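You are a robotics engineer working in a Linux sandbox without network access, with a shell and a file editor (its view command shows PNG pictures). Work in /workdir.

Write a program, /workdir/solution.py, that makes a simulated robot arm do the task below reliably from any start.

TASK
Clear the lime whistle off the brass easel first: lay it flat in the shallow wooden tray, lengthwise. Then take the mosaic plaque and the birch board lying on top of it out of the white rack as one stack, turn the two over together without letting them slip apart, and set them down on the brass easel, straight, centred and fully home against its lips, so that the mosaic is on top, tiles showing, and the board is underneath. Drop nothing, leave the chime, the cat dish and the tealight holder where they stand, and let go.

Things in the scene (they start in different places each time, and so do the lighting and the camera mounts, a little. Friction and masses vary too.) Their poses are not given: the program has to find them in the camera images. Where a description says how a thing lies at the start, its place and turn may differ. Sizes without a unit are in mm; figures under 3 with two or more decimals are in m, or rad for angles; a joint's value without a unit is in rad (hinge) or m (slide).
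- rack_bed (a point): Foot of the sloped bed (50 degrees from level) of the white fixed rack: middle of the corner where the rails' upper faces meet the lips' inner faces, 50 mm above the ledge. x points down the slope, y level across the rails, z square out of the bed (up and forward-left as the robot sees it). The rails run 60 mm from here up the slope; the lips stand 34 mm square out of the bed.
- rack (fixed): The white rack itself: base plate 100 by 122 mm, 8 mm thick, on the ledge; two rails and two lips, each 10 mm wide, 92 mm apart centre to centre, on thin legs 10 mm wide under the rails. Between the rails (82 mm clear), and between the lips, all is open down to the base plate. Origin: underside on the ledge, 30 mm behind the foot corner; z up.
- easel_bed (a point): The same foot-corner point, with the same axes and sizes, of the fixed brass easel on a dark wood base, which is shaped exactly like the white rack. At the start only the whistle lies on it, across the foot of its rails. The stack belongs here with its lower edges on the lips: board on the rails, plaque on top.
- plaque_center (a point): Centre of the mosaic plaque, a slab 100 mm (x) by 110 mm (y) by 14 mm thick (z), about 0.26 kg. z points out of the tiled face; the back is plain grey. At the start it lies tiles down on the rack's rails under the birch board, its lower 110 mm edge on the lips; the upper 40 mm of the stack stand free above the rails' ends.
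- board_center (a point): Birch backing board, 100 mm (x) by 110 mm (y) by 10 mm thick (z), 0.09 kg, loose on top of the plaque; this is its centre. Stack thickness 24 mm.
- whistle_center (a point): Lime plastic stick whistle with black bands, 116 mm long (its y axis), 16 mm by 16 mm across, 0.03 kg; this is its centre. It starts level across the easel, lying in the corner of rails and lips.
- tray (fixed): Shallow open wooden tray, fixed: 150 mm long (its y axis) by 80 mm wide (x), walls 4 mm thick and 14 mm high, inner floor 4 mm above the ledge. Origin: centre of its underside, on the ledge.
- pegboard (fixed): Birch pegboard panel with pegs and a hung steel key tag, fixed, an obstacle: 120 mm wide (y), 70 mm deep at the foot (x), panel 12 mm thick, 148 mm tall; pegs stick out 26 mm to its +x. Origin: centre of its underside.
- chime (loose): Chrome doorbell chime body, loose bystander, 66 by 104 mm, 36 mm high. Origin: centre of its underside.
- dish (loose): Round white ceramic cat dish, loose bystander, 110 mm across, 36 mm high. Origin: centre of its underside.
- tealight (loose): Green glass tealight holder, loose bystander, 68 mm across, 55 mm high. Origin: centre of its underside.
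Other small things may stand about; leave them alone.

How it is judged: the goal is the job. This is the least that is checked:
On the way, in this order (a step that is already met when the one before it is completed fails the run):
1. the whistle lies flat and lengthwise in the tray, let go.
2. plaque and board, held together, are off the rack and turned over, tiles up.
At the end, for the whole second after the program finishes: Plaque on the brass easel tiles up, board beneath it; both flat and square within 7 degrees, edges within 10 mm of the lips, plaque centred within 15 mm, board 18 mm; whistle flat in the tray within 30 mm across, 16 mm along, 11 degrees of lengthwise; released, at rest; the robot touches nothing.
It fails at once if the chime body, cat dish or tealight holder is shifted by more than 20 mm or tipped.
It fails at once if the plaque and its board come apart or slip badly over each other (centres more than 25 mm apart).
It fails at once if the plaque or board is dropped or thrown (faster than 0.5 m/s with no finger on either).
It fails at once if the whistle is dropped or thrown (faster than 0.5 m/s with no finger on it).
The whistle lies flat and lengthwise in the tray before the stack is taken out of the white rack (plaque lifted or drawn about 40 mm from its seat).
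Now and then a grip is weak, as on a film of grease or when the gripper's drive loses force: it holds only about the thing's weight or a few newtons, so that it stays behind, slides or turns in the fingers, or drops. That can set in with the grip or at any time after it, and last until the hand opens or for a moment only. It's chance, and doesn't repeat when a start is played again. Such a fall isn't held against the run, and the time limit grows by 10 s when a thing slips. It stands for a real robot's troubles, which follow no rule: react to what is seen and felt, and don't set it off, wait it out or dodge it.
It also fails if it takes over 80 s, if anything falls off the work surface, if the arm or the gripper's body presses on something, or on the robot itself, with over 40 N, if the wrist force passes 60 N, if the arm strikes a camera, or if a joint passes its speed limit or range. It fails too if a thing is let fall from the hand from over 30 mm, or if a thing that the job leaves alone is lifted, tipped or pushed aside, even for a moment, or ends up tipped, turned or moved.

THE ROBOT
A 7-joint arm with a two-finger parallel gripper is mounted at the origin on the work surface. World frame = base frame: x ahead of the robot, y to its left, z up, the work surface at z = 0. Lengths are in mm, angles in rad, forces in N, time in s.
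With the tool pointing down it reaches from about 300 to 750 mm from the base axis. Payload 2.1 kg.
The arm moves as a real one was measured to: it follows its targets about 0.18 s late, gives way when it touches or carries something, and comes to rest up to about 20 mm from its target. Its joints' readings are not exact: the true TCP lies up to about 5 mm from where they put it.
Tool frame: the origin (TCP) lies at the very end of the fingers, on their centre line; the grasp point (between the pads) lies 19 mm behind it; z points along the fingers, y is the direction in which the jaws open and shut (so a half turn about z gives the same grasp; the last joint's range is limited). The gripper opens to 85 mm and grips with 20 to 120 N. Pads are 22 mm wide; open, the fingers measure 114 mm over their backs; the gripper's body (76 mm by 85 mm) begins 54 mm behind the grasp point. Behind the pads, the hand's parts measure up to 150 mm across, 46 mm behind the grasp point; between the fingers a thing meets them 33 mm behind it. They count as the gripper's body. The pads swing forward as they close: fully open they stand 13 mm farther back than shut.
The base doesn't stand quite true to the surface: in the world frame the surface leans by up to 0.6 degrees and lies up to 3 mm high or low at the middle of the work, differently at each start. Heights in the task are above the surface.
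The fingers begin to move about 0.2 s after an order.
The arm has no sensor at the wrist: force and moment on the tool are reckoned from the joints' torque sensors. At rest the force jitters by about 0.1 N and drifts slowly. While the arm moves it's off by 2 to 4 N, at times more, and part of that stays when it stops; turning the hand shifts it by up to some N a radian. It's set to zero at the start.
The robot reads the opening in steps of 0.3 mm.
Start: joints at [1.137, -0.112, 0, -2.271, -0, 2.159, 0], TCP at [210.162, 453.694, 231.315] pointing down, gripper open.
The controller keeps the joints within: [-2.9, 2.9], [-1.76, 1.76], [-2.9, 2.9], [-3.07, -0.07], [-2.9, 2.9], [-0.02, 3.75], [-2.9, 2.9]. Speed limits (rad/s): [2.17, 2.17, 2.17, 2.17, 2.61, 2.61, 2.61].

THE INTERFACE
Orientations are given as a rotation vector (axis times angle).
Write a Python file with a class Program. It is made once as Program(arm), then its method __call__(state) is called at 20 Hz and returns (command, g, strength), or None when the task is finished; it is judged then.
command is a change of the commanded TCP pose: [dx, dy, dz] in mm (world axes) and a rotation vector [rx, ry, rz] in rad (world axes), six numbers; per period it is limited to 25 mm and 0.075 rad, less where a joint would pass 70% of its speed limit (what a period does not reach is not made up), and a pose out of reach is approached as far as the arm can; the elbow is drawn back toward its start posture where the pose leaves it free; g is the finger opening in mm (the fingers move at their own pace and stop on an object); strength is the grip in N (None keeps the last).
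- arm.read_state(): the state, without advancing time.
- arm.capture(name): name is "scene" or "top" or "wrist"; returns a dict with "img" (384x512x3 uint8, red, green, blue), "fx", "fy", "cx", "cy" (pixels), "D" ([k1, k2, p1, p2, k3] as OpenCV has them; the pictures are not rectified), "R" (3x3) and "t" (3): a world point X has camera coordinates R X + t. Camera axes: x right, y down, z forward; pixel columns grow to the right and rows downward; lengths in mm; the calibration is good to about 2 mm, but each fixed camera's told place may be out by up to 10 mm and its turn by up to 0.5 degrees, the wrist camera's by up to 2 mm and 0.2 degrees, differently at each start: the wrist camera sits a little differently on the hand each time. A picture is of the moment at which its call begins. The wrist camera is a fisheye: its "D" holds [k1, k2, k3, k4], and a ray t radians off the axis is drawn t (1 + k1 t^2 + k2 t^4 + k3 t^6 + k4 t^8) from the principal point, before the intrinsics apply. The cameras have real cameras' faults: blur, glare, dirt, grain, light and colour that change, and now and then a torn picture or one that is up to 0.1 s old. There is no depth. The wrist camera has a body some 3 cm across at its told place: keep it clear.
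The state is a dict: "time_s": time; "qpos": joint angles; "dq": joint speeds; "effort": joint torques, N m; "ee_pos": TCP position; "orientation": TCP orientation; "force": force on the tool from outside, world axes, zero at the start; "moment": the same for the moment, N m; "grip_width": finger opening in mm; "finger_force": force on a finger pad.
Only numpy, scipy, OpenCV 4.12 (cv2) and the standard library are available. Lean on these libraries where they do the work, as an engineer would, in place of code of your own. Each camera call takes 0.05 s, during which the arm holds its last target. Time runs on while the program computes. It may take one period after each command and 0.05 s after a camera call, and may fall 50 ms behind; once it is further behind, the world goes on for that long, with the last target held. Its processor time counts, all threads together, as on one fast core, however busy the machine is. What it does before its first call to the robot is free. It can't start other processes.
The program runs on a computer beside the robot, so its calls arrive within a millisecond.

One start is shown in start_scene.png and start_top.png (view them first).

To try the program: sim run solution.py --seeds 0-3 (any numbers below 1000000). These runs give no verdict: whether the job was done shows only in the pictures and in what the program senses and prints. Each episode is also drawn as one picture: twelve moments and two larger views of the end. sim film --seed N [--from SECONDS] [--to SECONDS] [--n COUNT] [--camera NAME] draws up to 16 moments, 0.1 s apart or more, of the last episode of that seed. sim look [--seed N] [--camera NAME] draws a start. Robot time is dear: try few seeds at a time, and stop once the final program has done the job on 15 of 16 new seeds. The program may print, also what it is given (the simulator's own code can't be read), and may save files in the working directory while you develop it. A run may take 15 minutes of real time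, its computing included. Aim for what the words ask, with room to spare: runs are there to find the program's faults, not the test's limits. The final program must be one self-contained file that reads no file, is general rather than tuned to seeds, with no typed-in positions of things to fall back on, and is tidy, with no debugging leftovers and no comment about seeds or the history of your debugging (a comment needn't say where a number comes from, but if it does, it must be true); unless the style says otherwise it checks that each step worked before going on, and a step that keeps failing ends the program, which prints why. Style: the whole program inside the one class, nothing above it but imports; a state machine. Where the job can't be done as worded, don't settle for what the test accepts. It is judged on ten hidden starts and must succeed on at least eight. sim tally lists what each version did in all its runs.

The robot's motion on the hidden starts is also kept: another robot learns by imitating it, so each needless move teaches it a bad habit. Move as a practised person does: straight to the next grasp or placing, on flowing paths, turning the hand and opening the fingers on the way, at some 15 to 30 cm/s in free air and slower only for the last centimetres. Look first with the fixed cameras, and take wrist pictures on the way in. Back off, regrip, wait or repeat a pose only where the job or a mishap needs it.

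View /workdir/start_scene.png

View /workdir/start_top.png

```bash
cd /workdir; ls -la; sim --help; nproc; python3 -V; python3 -c "import scipy, cv2, numpy; print(scipy.__version__, cv2.__version__, numpy.__version__)"; pip list 2>/dev/null
```

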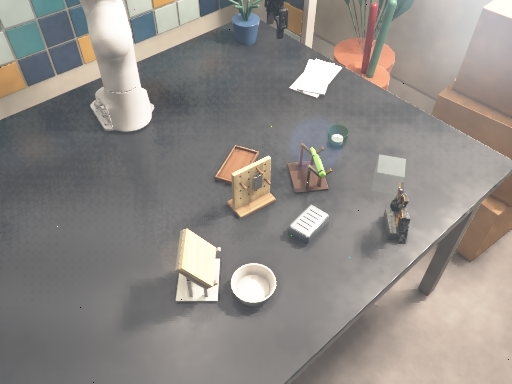

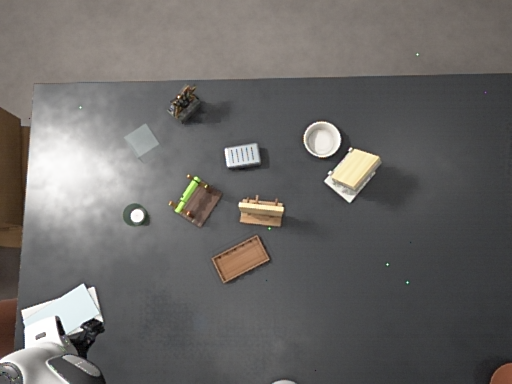

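```text
total 436
drwxr-xr-x  3 agent agent   4096 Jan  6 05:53 .
drwxr-xr-x 23 root  root    4096 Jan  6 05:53 ..
drwxr-xr-x  2 agent agent   4096 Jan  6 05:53 pics
-rw-r--r--  1 agent agent 206523 Jan  1  1970 start_scene.png
-rw-r--r--  1 agent agent 223509 Jan  1  1970 start_top.png
usage: sim [-h] {run,look,film,tally} ...

positional arguments:
  {run,look,film,tally}

options:
  -h, --help            show this help message and exit
4
Python 3.13.15
1.16.1 4.12.0 2.3.5
```

```bash
cd /workdir; for c in run look film tally; do sim $c --help; done; ls pics; sim tally
```

```bash
cd /workdir; python3 -c "
import cv2
a=cv2.imread('start_scene.png')[110:320,150:430];b=cv2.imread('start_top.png')[90:300,110:390]
import numpy as np
cv2.imwrite('pics/z.png',cv2.resize(np.vstack([a,b]),None,fx=4,fy=4,interpolation=cv2.INTER_CUBIC))"
```

```text
usage: sim run [-h] [--seeds SEEDS] [--film] program

positional arguments:
  program

options:
  -h, --help     show this help message and exit
  --seeds SEEDS
  --film
usage: sim look [-h] [--seed SEED] [--camera CAMERA]

options:
  -h, --help       show this help message and exit
  --seed SEED
  --camera CAMERA
usage: sim film [-h] [--seed SEED] [--from START] [--to STOP] [--n N]
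                [--camera CAMERA]

options:
  -h, --help       show this help message and exit
  --seed SEED
  --from START
  --to STOP
  --n N
  --camera CAMERA
usage: sim tally [-h] [program]

positional arguments:
  program

options:
  -h, --help  show this help message and exit
no runs yet
```

View /workdir/pics/z.png

```bash
cd /workdir; time sim look --seed 1; sim look --seed 2 --camera top;  sim look --seed 2 --camera wrist; ls pics
```

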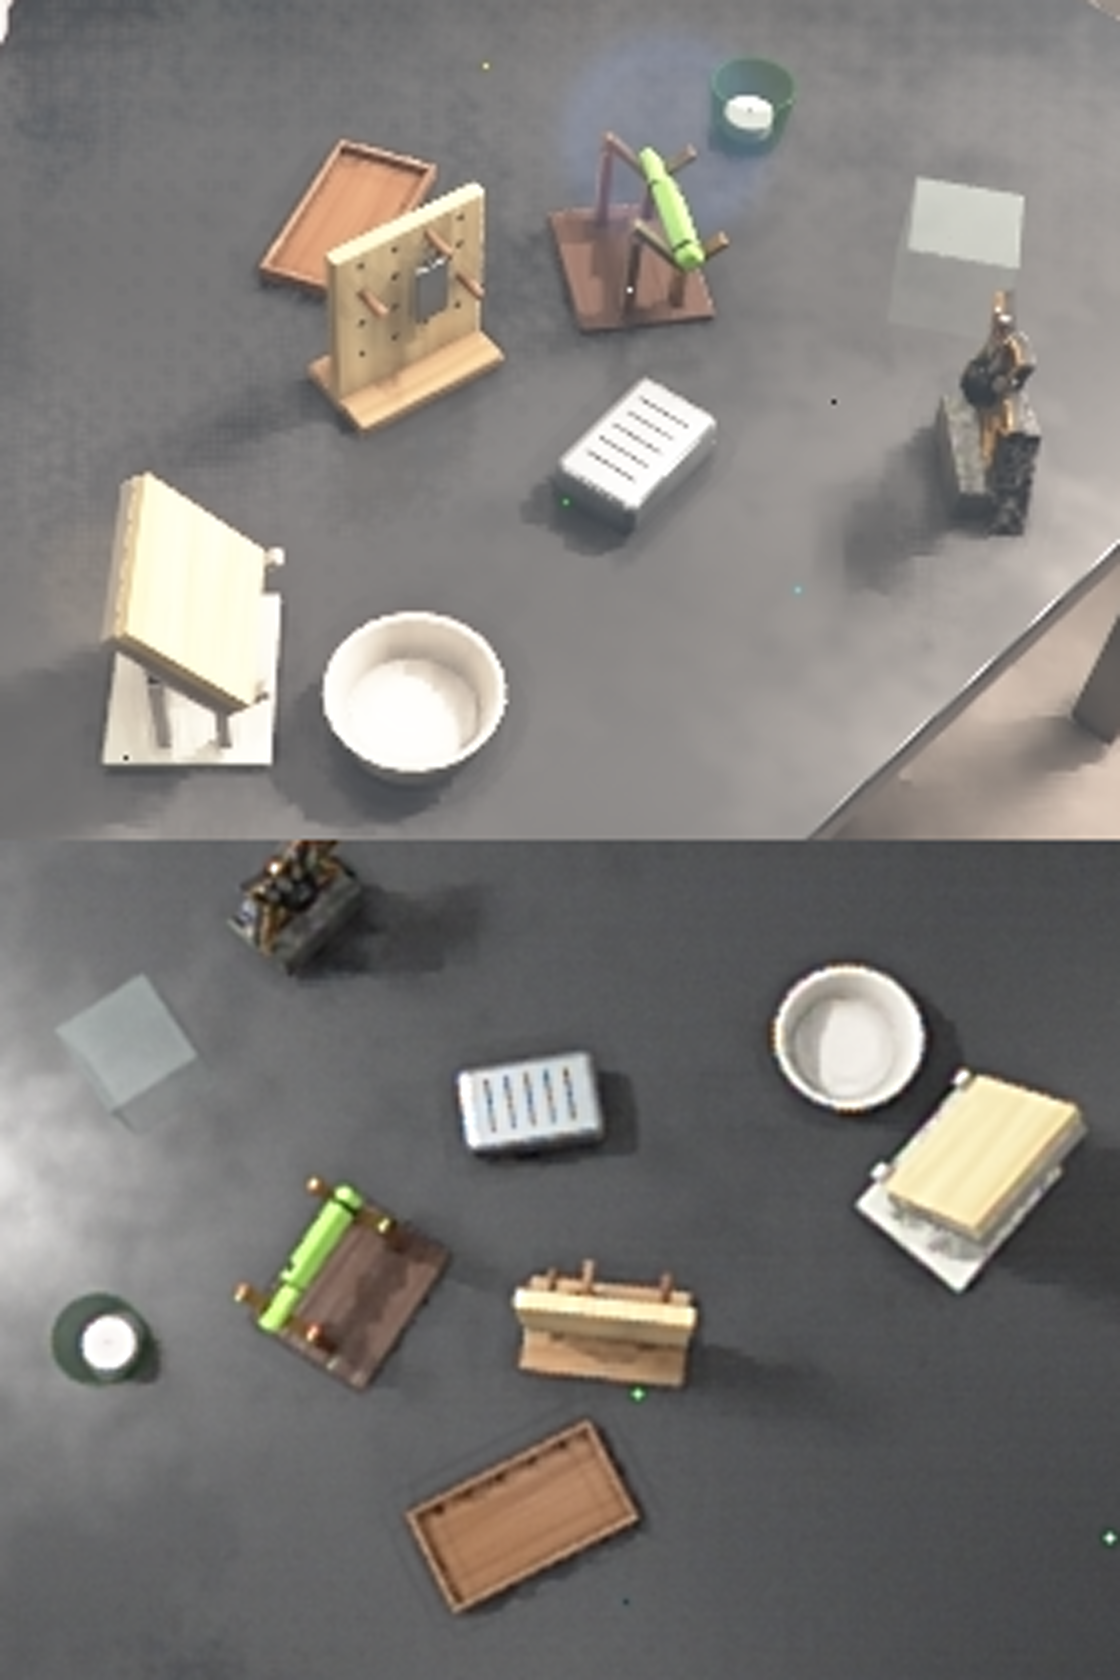

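```text
picture: /workdir/pics/look_1.png
picture: /workdir/pics/look_2.png
picture: /workdir/pics/look_3.png
look_1.png
look_2.png
look_3.png
z.png

real	0m3.444s
user	0m0.022s
sys	0m0.007s
```

View /workdir/pics/look_1.png

View /workdir/pics/look_2.png

View /workdir/pics/look_3.png

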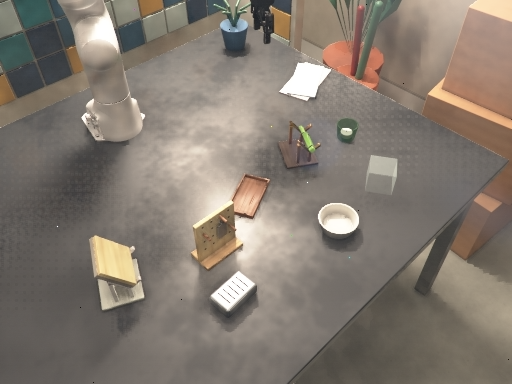

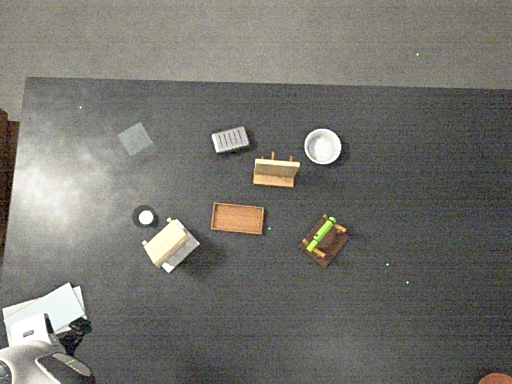

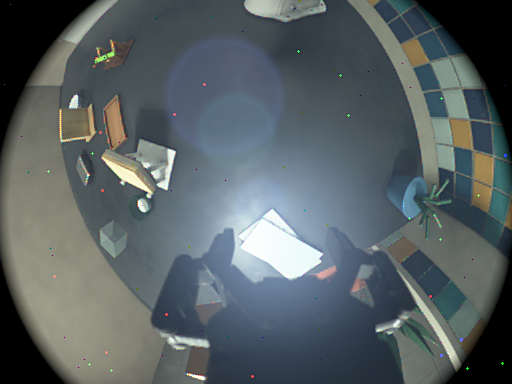

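```bash
cd /workdir; mkdir -p data dev; cat > dev/cap.py <<'E'
import pickle, numpy as np, time, os
class Program:
    def __init__(s, arm):
        s.arm=arm
    def __call__(s, st):
        d={'st':st}
        for n in ('top','scene','wrist'):
            d[n]=[s.arm.capture(n) for _ in range(2)]
        k=len([f for f in os.listdir('/workdir/data') if f.startswith('cap')])
        fn='/workdir/data/cap_%d.pkl'%time.time_ns()
        pickle.dump(d,open(fn,'wb'))
        print(fn)
        return None
E
time sim run dev/cap.py --seeds 0-3; ls data pics
```

```text
seed 0: ran (1.6 s)
  peaks (forces smoothed over 0.04 s; joint_speed as a share of its limit): {'wrist_N': 0.03, 'joint_speed': 0.0}
  printed:
    /workdir/data/cap_1799214862618924381.pkl
seed 1: ran (1.6 s)
  peaks (forces smoothed over 0.04 s; joint_speed as a share of its limit): {'wrist_N': 0.06, 'joint_speed': 0.0}
  printed:
    /workdir/data/cap_1799214860932395293.pkl
seed 2: ran (1.6 s)
  peaks (forces smoothed over 0.04 s; joint_speed as a share of its limit): {'wrist_N': 0.05, 'joint_speed': 0.0}
  printed:
    /workdir/data/cap_1799214861123438118.pkl
seed 3: ran (1.6 s)
  peaks (forces smoothed over 0.04 s; joint_speed as a share of its limit): {'wrist_N': 0.08, 'joint_speed': 0.0}
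  printed:
    /workdir/data/cap_1799214862081166273.pkl
4 run
data:
cap_1799214860932395293.pkl
cap_1799214861123438118.pkl
cap_1799214862081166273.pkl
cap_1799214862618924381.pkl

pics:
look_1.png
look_2.png
look_3.png
z.png

real	0m6.509s
user	0m0.029s
sys	0m0.004s
```

```bash
cd /workdir; cat > dev/ren.py <<'E'
import sys,re,os
seed=None
for l in sys.stdin:
    m=re.match(r'seed (\d+)',l)
    if m: seed=int(m[1])
    m=re.search(r'(/workdir/data/cap_\d+.pkl)',l)
    if m: os.rename(m[1],'/workdir/data/s%d.pkl'%seed)
E
cd data; mv cap_1799214862618924381.pkl s0.pkl; mv cap_1799214860932395293.pkl s1.pkl; mv cap_1799214861123438118.pkl s2.pkl; mv cap_1799214862081166273.pkl s3.pkl; cd ..
sim run dev/cap.py --seeds 4-19 | python3 dev/ren.py; ls data
python3 -c "
import pickle,numpy as np,cv2
np.set_printoptions(precision=3,suppress=True)
for s in (0,1):
  d=pickle.load(open('data/s%d.pkl'%s,'rb'));print(d['st'])
  for n in ('top','scene','wrist'):
    c=d[n][0];print(n,{k:v for k,v in c.items() if k!='img'},'pos',-np.array(c['R']).T@c['t'])
for n in ('top','scene'):
 for h in (0,1):
  ims=[pickle.load(open('data/s%d.pkl'%s,'rb'))[n][0]['img'][...,::-1] for s in range(h*10,h*10+10)]
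  ims+=[ims[0]*0]*2
  cv2.imwrite('pics/all_%s%d.png'%(n,h),np.vstack([np.hstack(ims[i:i+3]) for i in (0,3,6,9)]))
"
```

```text
s0.pkl
s1.pkl
s10.pkl
s11.pkl
s12.pkl
s13.pkl
s14.pkl
s15.pkl
s16.pkl
s17.pkl
s18.pkl
s19.pkl
s2.pkl
s3.pkl
s4.pkl
s5.pkl
s6.pkl
s7.pkl
s8.pkl
s9.pkl
{'time_s': 0.0, 'qpos': array([ 1.137, -0.105,  0.   , -2.271, -0.   ,  2.159,  0.   ]), 'dq': array([-0.001,  0.   , -0.   , -0.   ,  0.   ,  0.001,  0.   ]), 'effort': array([ -0.073, -27.377,  -0.168,  22.943,   0.579,   2.613,   0.012]), 'ee_pos': array([209.934, 453.205, 228.33 ]), 'orientation': array([ 2.645,  1.69 , -0.008]), 'force': array([0., 0., 0.]), 'moment': array([-0.003, -0.002, -0.004]), 'finger_force': 0.0, 'grip_width': 85.492}
top {'fx': 428.408, 'fy': 428.408, 'cx': 255.5, 'cy': 191.5, 'D': array([0., 0., 0., 0., 0.]), 'R': array([[-0.01 , -1.   , -0.004],
       [-0.984,  0.011, -0.178],
       [ 0.179,  0.002, -0.984]]), 't': array([  57.01 ,  616.113, 1163.361])} pos [ 399.09    47.629 1254.876]
scene {'fx': 481.12, 'fy': 481.12, 'cx': 261.82, 'cy': 194.22, 'D': array([0.032, 0.   , 0.   , 0.   , 0.   ]), 'R': array([[ 0.687,  0.727,  0.006],
       [ 0.547, -0.512, -0.663],
       [-0.478,  0.459, -0.749]]), 't': array([-457.945, -231.497, 1624.515])} pos [1218.152 -531.06  1066.036]
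wrist {'fx': 171.144, 'fy': 171.448, 'cx': 264.756, 'cy': 194.716, 'D': array([-0.018, -0.007,  0.001, -0.   ]), 'R': array([[-0.907,  0.42 ,  0.001],
       [ 0.4  ,  0.863,  0.31 ],
       [ 0.13 ,  0.281, -0.951]]), 't': array([  14.258, -512.341,  223.147])} pos [188.869 373.255 370.81 ]
{'time_s': 0.0, 'qpos': array([ 1.137, -0.105,  0.   , -2.271,  0.   ,  2.159, -0.   ]), 'dq': array([-0.   ,  0.   ,  0.001,  0.001,  0.001,  0.001,  0.   ]), 'effort': array([ -0.209, -27.144,  -0.31 ,  23.031,   0.588,   2.635,   0.012]), 'ee_pos': array([209.935, 453.206, 228.328]), 'orientation': array([ 2.645,  1.69 , -0.008]), 'force': array([0., 0., 0.]), 'moment': array([ 0.004, -0.009,  0.003]), 'finger_force': 0.0, 'grip_width': 85.492}
top {'fx': 428.408, 'fy': 428.408, 'cx': 255.5, 'cy': 191.5, 'D': array([0., 0., 0., 0., 0.]), 'R': array([[-0.02 , -1.   , -0.007],
       [-0.984,  0.021, -0.179],
       [ 0.179,  0.003, -0.984]]), 't': array([  83.385,  606.543, 1181.907])} pos [ 386.947   67.393 1271.802]
scene {'fx': 481.12, 'fy': 481.12, 'cx': 261.82, 'cy': 194.22, 'D': array([0.032, 0.   , 0.   , 0.   , 0.   ]), 'R': array([[ 0.699,  0.715,  0.002],
       [ 0.523, -0.509, -0.684],
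       [-0.488,  0.479, -0.73 ]]), 't': array([-472.752, -223.941, 1605.591])} pos [1230.946 -544.803 1019.572]
wrist {'fx': 171.144, 'fy': 171.448, 'cx': 264.756, 'cy': 194.716, 'D': array([-0.018, -0.007,  0.001, -0.   ]), 'R': array([[-0.907,  0.42 ,  0.001],
       [ 0.4  ,  0.863,  0.31 ],
       [ 0.13 ,  0.281, -0.951]]), 't': array([  14.259, -512.342,  223.147])} pos [188.87  373.255 370.812]
```

View /workdir/pics/all_top0.png

View /workdir/pics/all_top1.png

View /workdir/pics/all_scene0.png

View /workdir/pics/all_scene1.png

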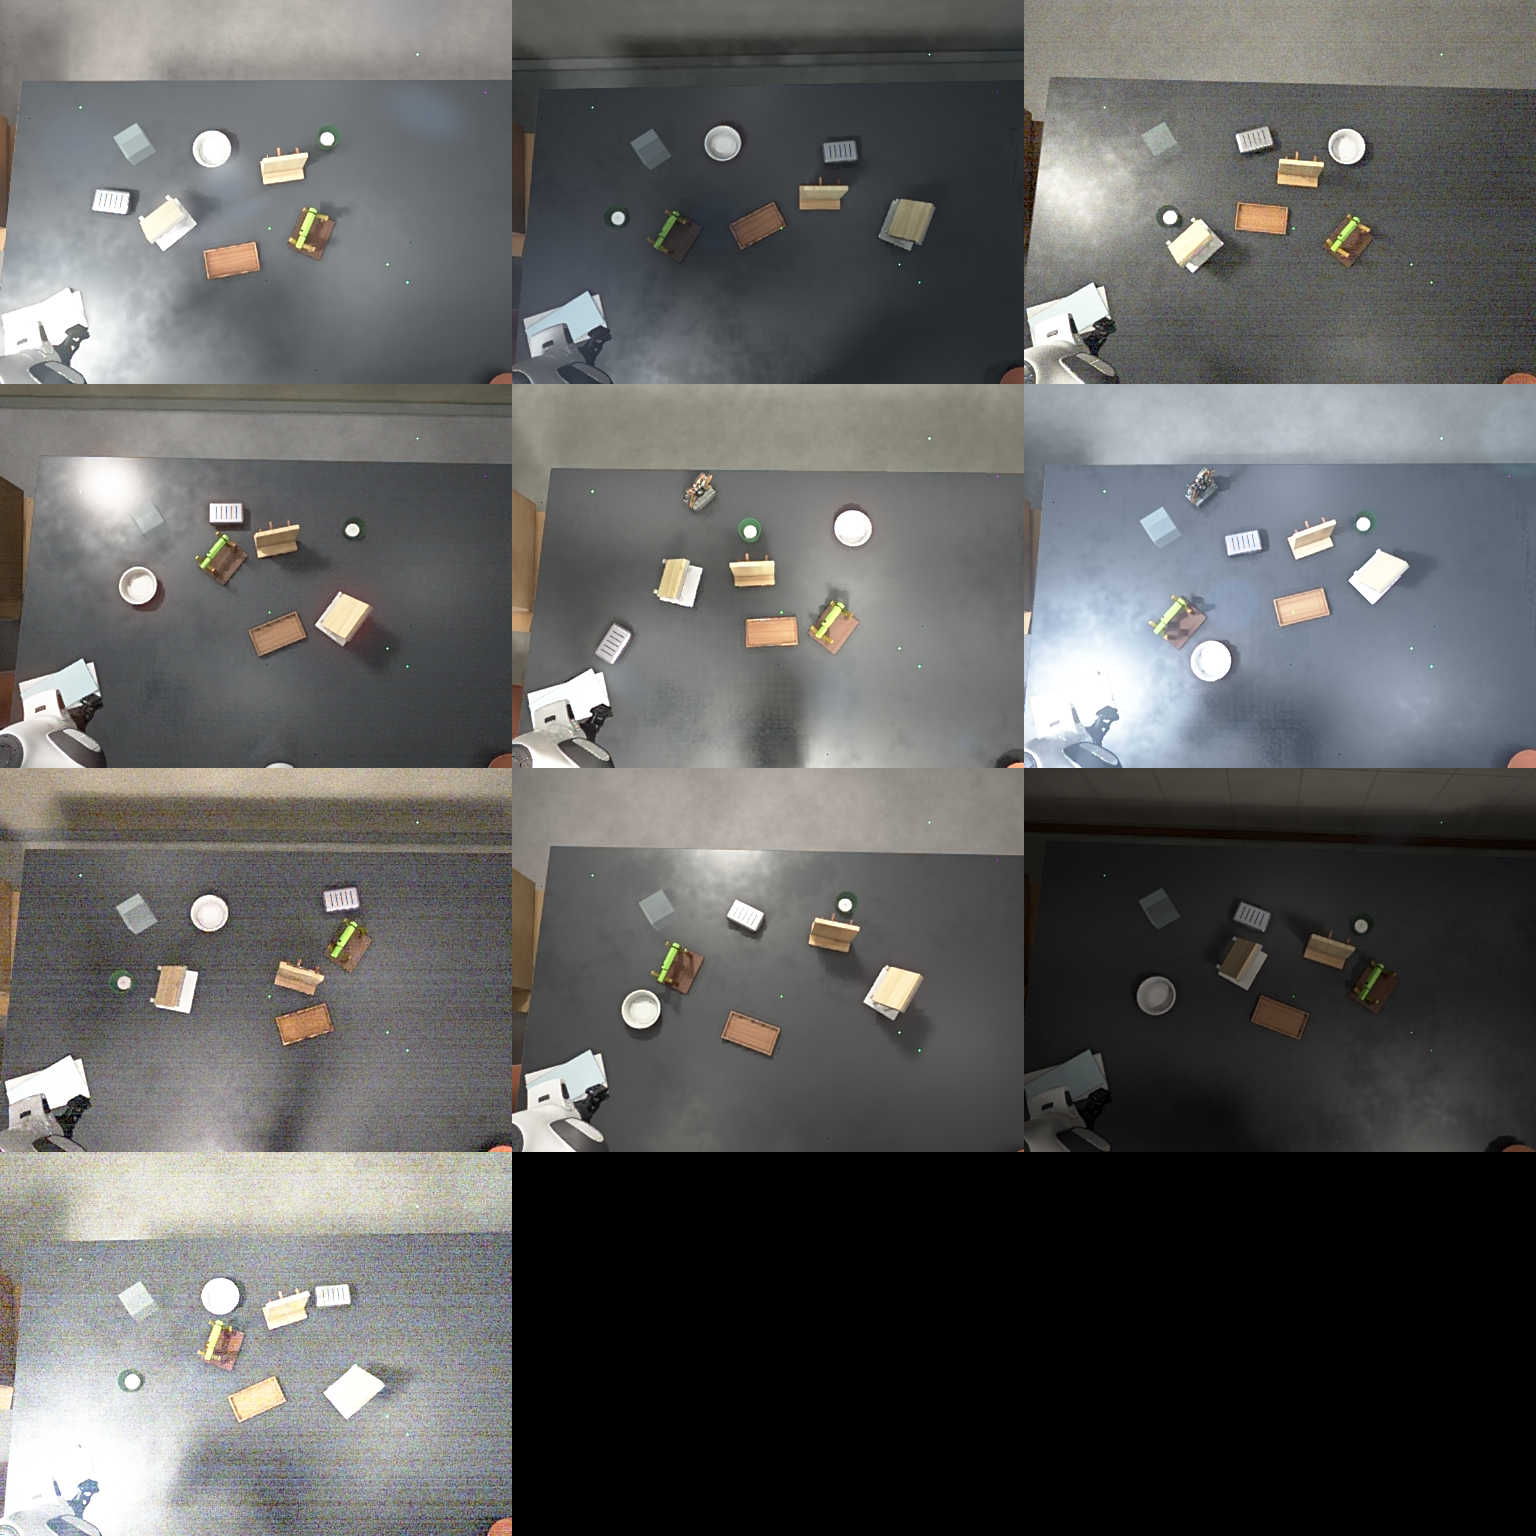

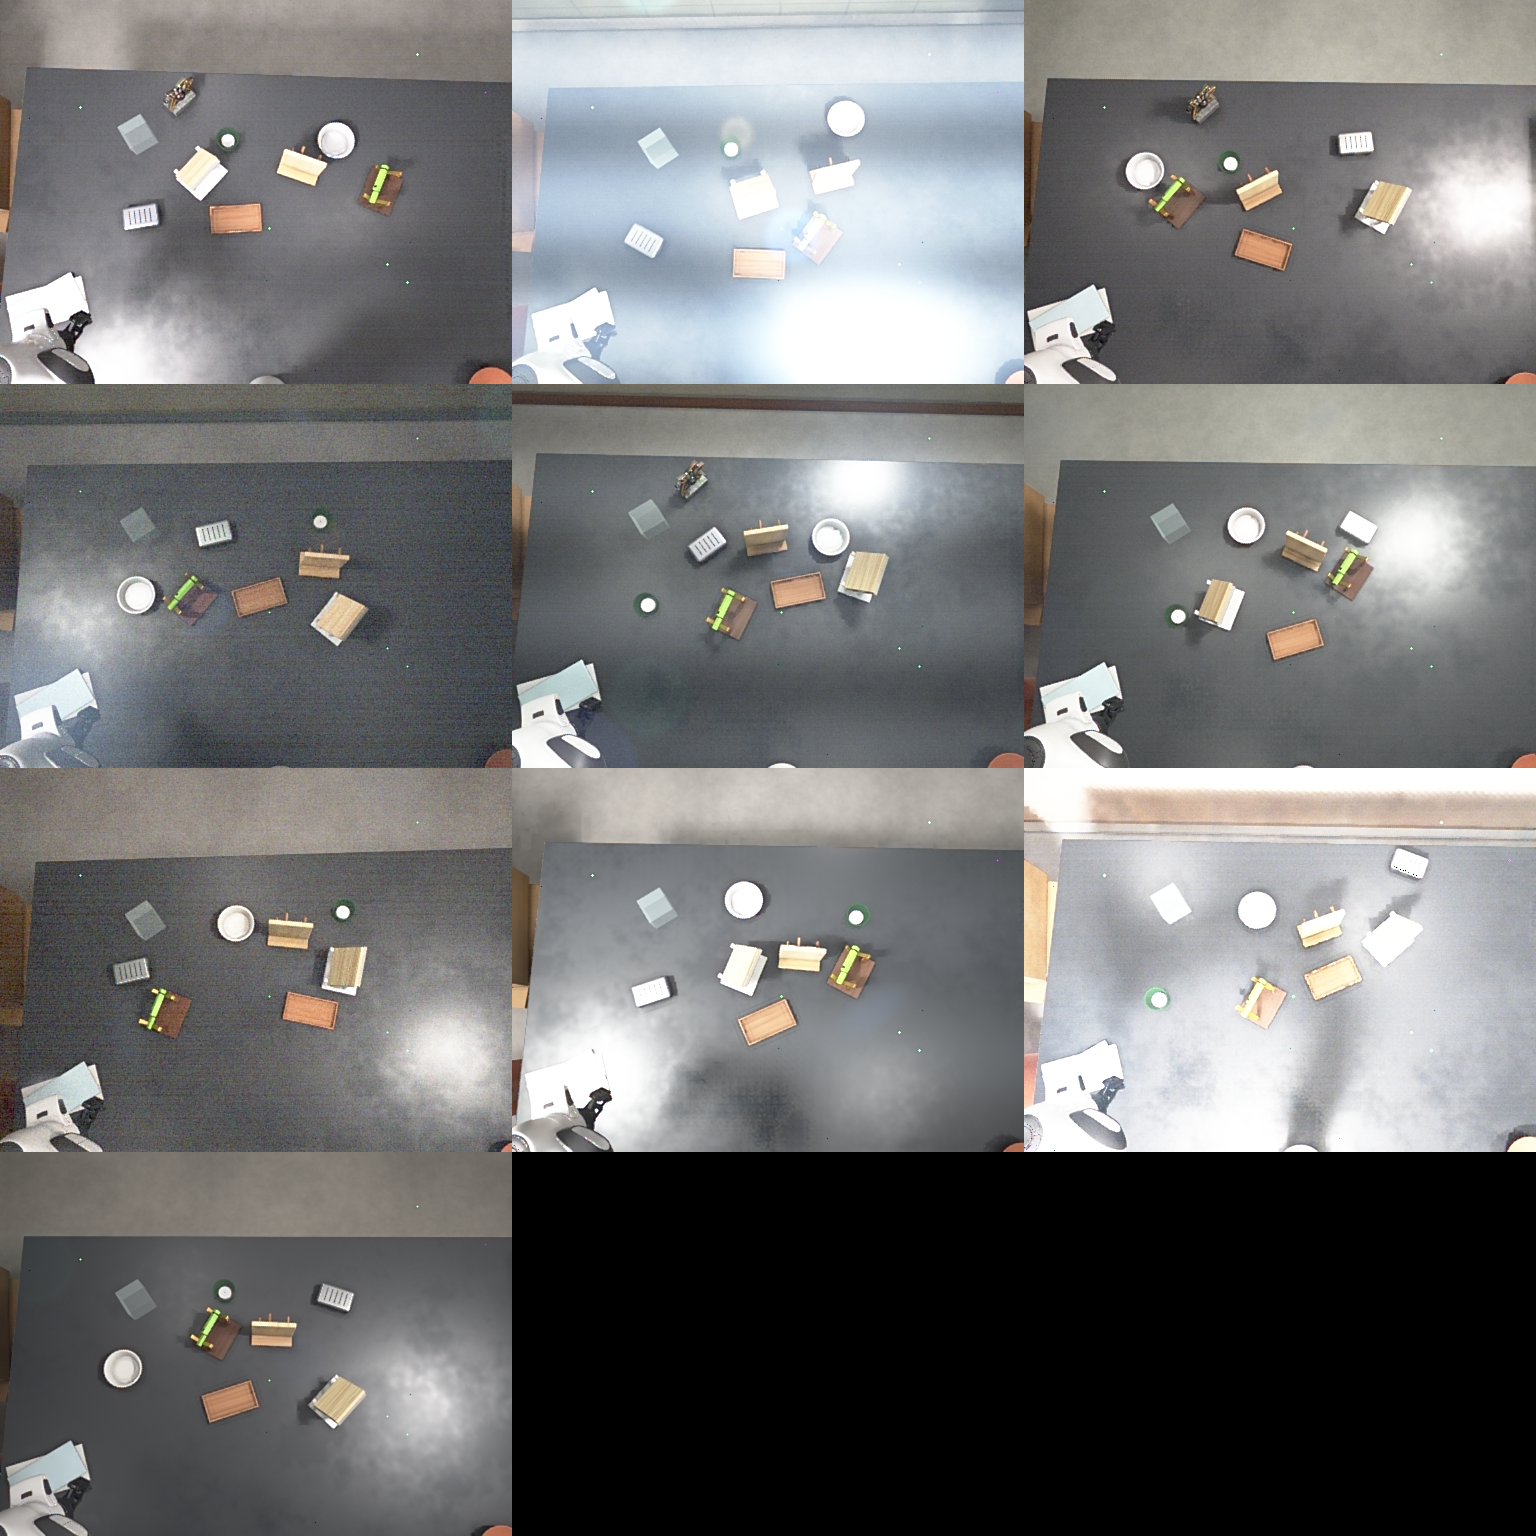

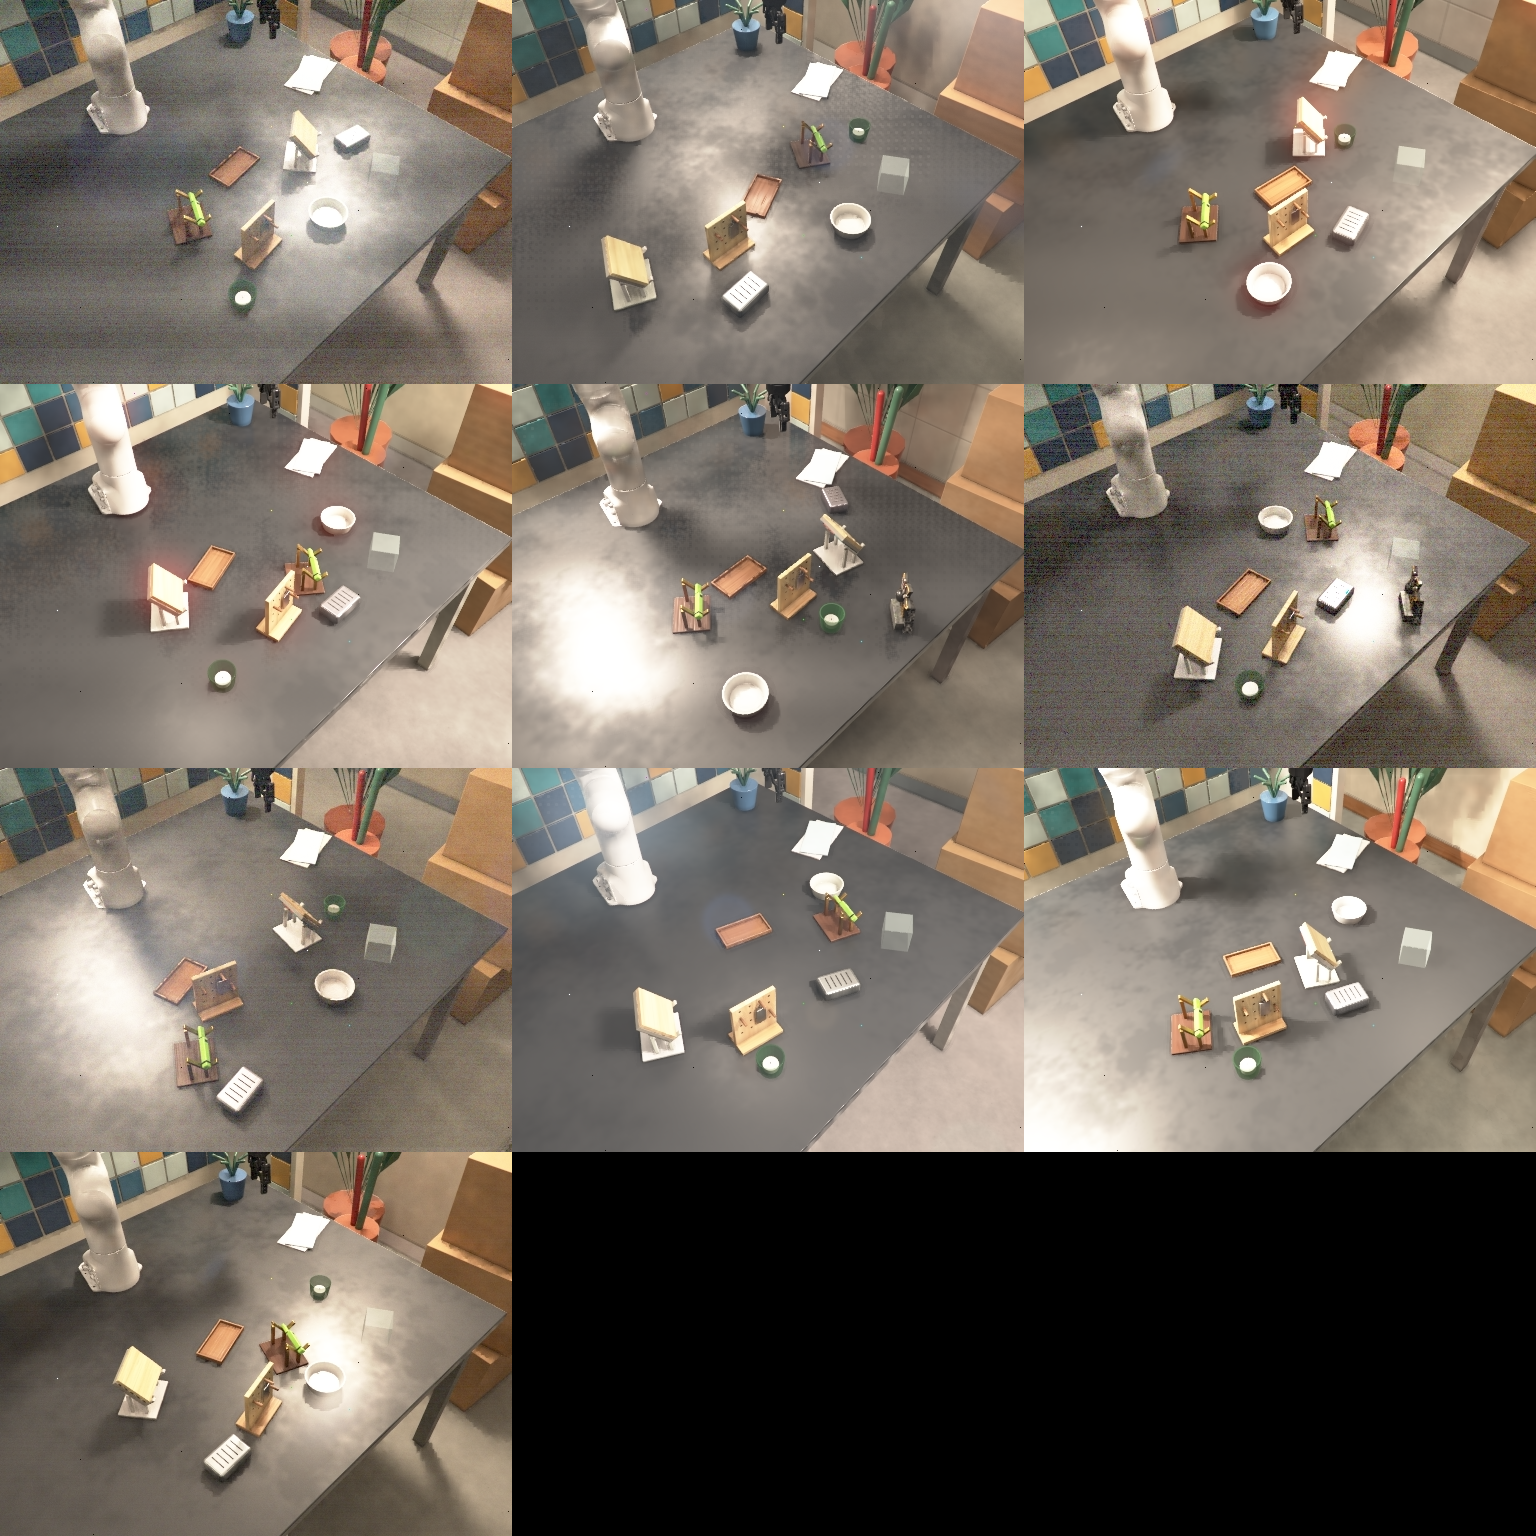

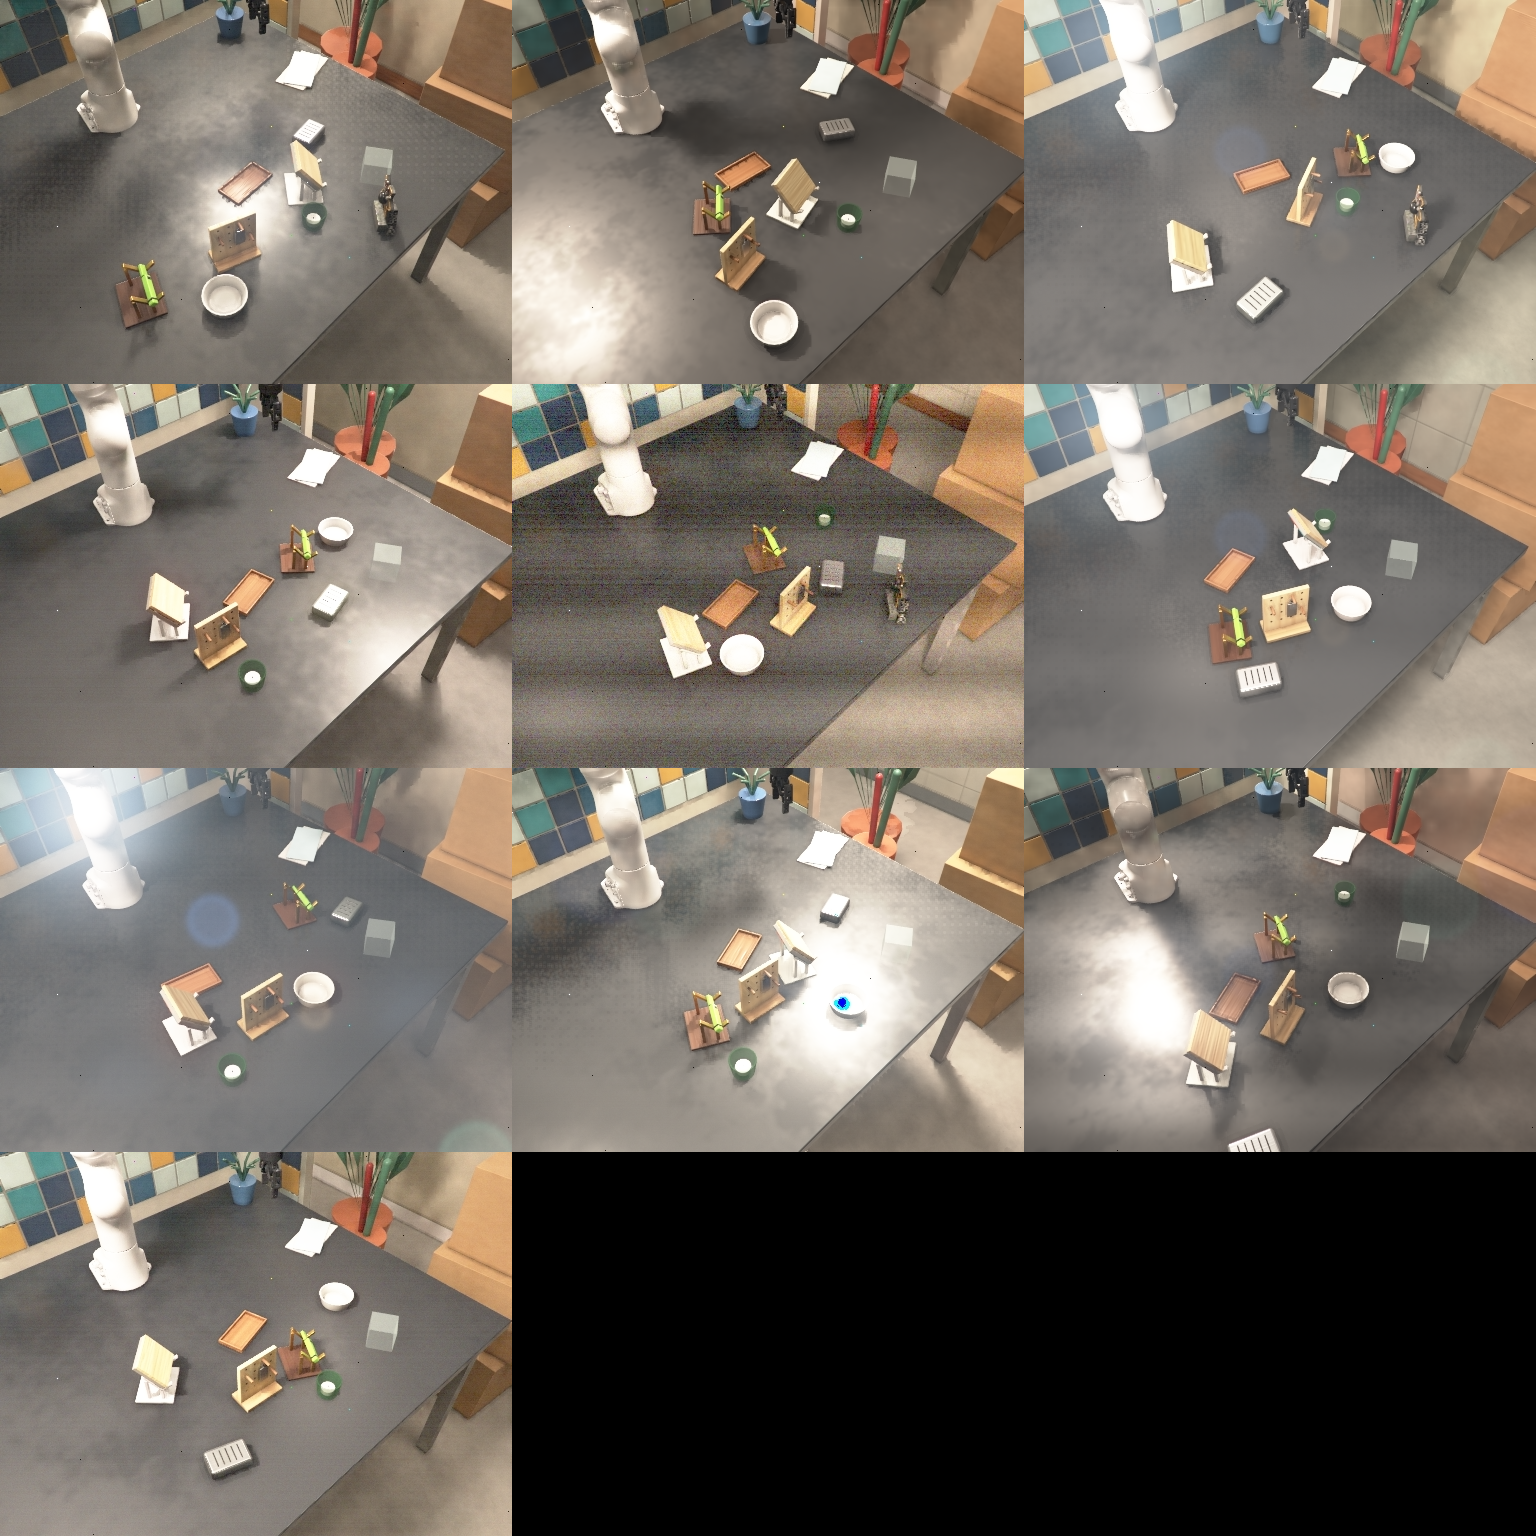

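```bash
cd /workdir; cat > dev/a.py <<'E'
import pickle,numpy as np,cv2
from scipy.spatial.transform import Rotation as Ro
np.set_printoptions(precision=3,suppress=True)
d=pickle.load(open('data/s7.pkl','rb'))
c=d['top'][0]
def back(u,v,z):
    R=np.array(c['R']);C=-R.T@c['t'];r=R.T@[(u-c['cx'])/c['fx'],(v-c['cy'])/c['fy'],1];return C+r*(z-C[2])/r[2]
print(back(673-512,947-768,60),back(658-512,980-768,60),back(897-512,988-768,100),back(752-512,1034-768,10),back(833-512,940-768,10))
st=d['st'];Rt=Ro.from_rotvec(st['orientation']).as_matrix();w=d['wrist'][0];R=np.array(w['R'])
print(Rt.T@(-R.T@w['t']-st['ee_pos']),R@Rt)
def fk(q):
    a=[0,0,0,82.5,-82.5,0,88];dd=[333,0,316,0,384,0,0];al=np.array([0,-1,1,1,-1,1,1])*np.pi/2
    T=np.eye(4)
    for i in range(7):
        ca,sa,ct,s=np.cos(al[i]),np.sin(al[i]),np.cos(q[i]),np.sin(q[i])
        T=T@np.array([[ct,-s,0,a[i]],[s*ca,ct*ca,-sa,-sa*dd[i]],[s*sa,ct*sa,ca,ca*dd[i]],[0,0,0,1]])
    return T
T=fk(st['qpos']);print(T[:3,:3].T@(st['ee_pos']-T[:3,3]),T[:3,:3].T@Rt)
for s in (2,8,9,11,18):
    d=pickle.load(open('data/s%d.pkl'%s,'rb'));print([[x['img'].mean().round(1) for x in d[n]] for n in ('top','scene','wrist')])
ims=[pickle.load(open('data/s%d.pkl'%s,'rb'))['wrist'][0]['img'][...,::-1] for s in range(12)]
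cv2.imwrite('pics/z.png',np.vstack([np.hstack(ims[i:i+3]) for i in (0,3,6,9)]))
E
python3 dev/a.py
```

View /workdir/pics/z.png

```text
[638.405 347.985  60.   ] [541.387 383.416  60.   ] [ 532.194 -278.159  100.   ] [400.213 113.833  10.   ] [ 684.149 -117.472   10.   ]
[ -82.238   14.489 -142.004] [[ 0.    -1.    -0.001]
 [ 0.949  0.    -0.315]
 [ 0.315 -0.001  0.949]]
[  0.   -0.  280.4] [[ 1.  0.  0.]
 [-0.  1. -0.]
 [-0.  0.  1.]]
[[np.float64(113.7), np.float64(104.9)], [np.float64(133.6), np.float64(133.2)], [np.float64(94.8), np.float64(95.0)]]
[[np.float64(37.6), np.float64(37.3)], [np.float64(150.9), np.float64(150.9)], [np.float64(115.1), np.float64(114.9)]]
[[np.float64(176.4), np.float64(193.1)], [np.float64(117.9), np.float64(117.9)], [np.float64(94.8), np.float64(94.8)]]
[[np.float64(213.4), np.float64(218.1)], [np.float64(115.6), np.float64(115.6)], [np.float64(109.6), np.float64(108.9)]]
[[np.float64(208.7), np.float64(193.1)], [np.float64(122.4), np.float64(121.3)], [np.float64(77.3), np.float64(77.3)]]
```

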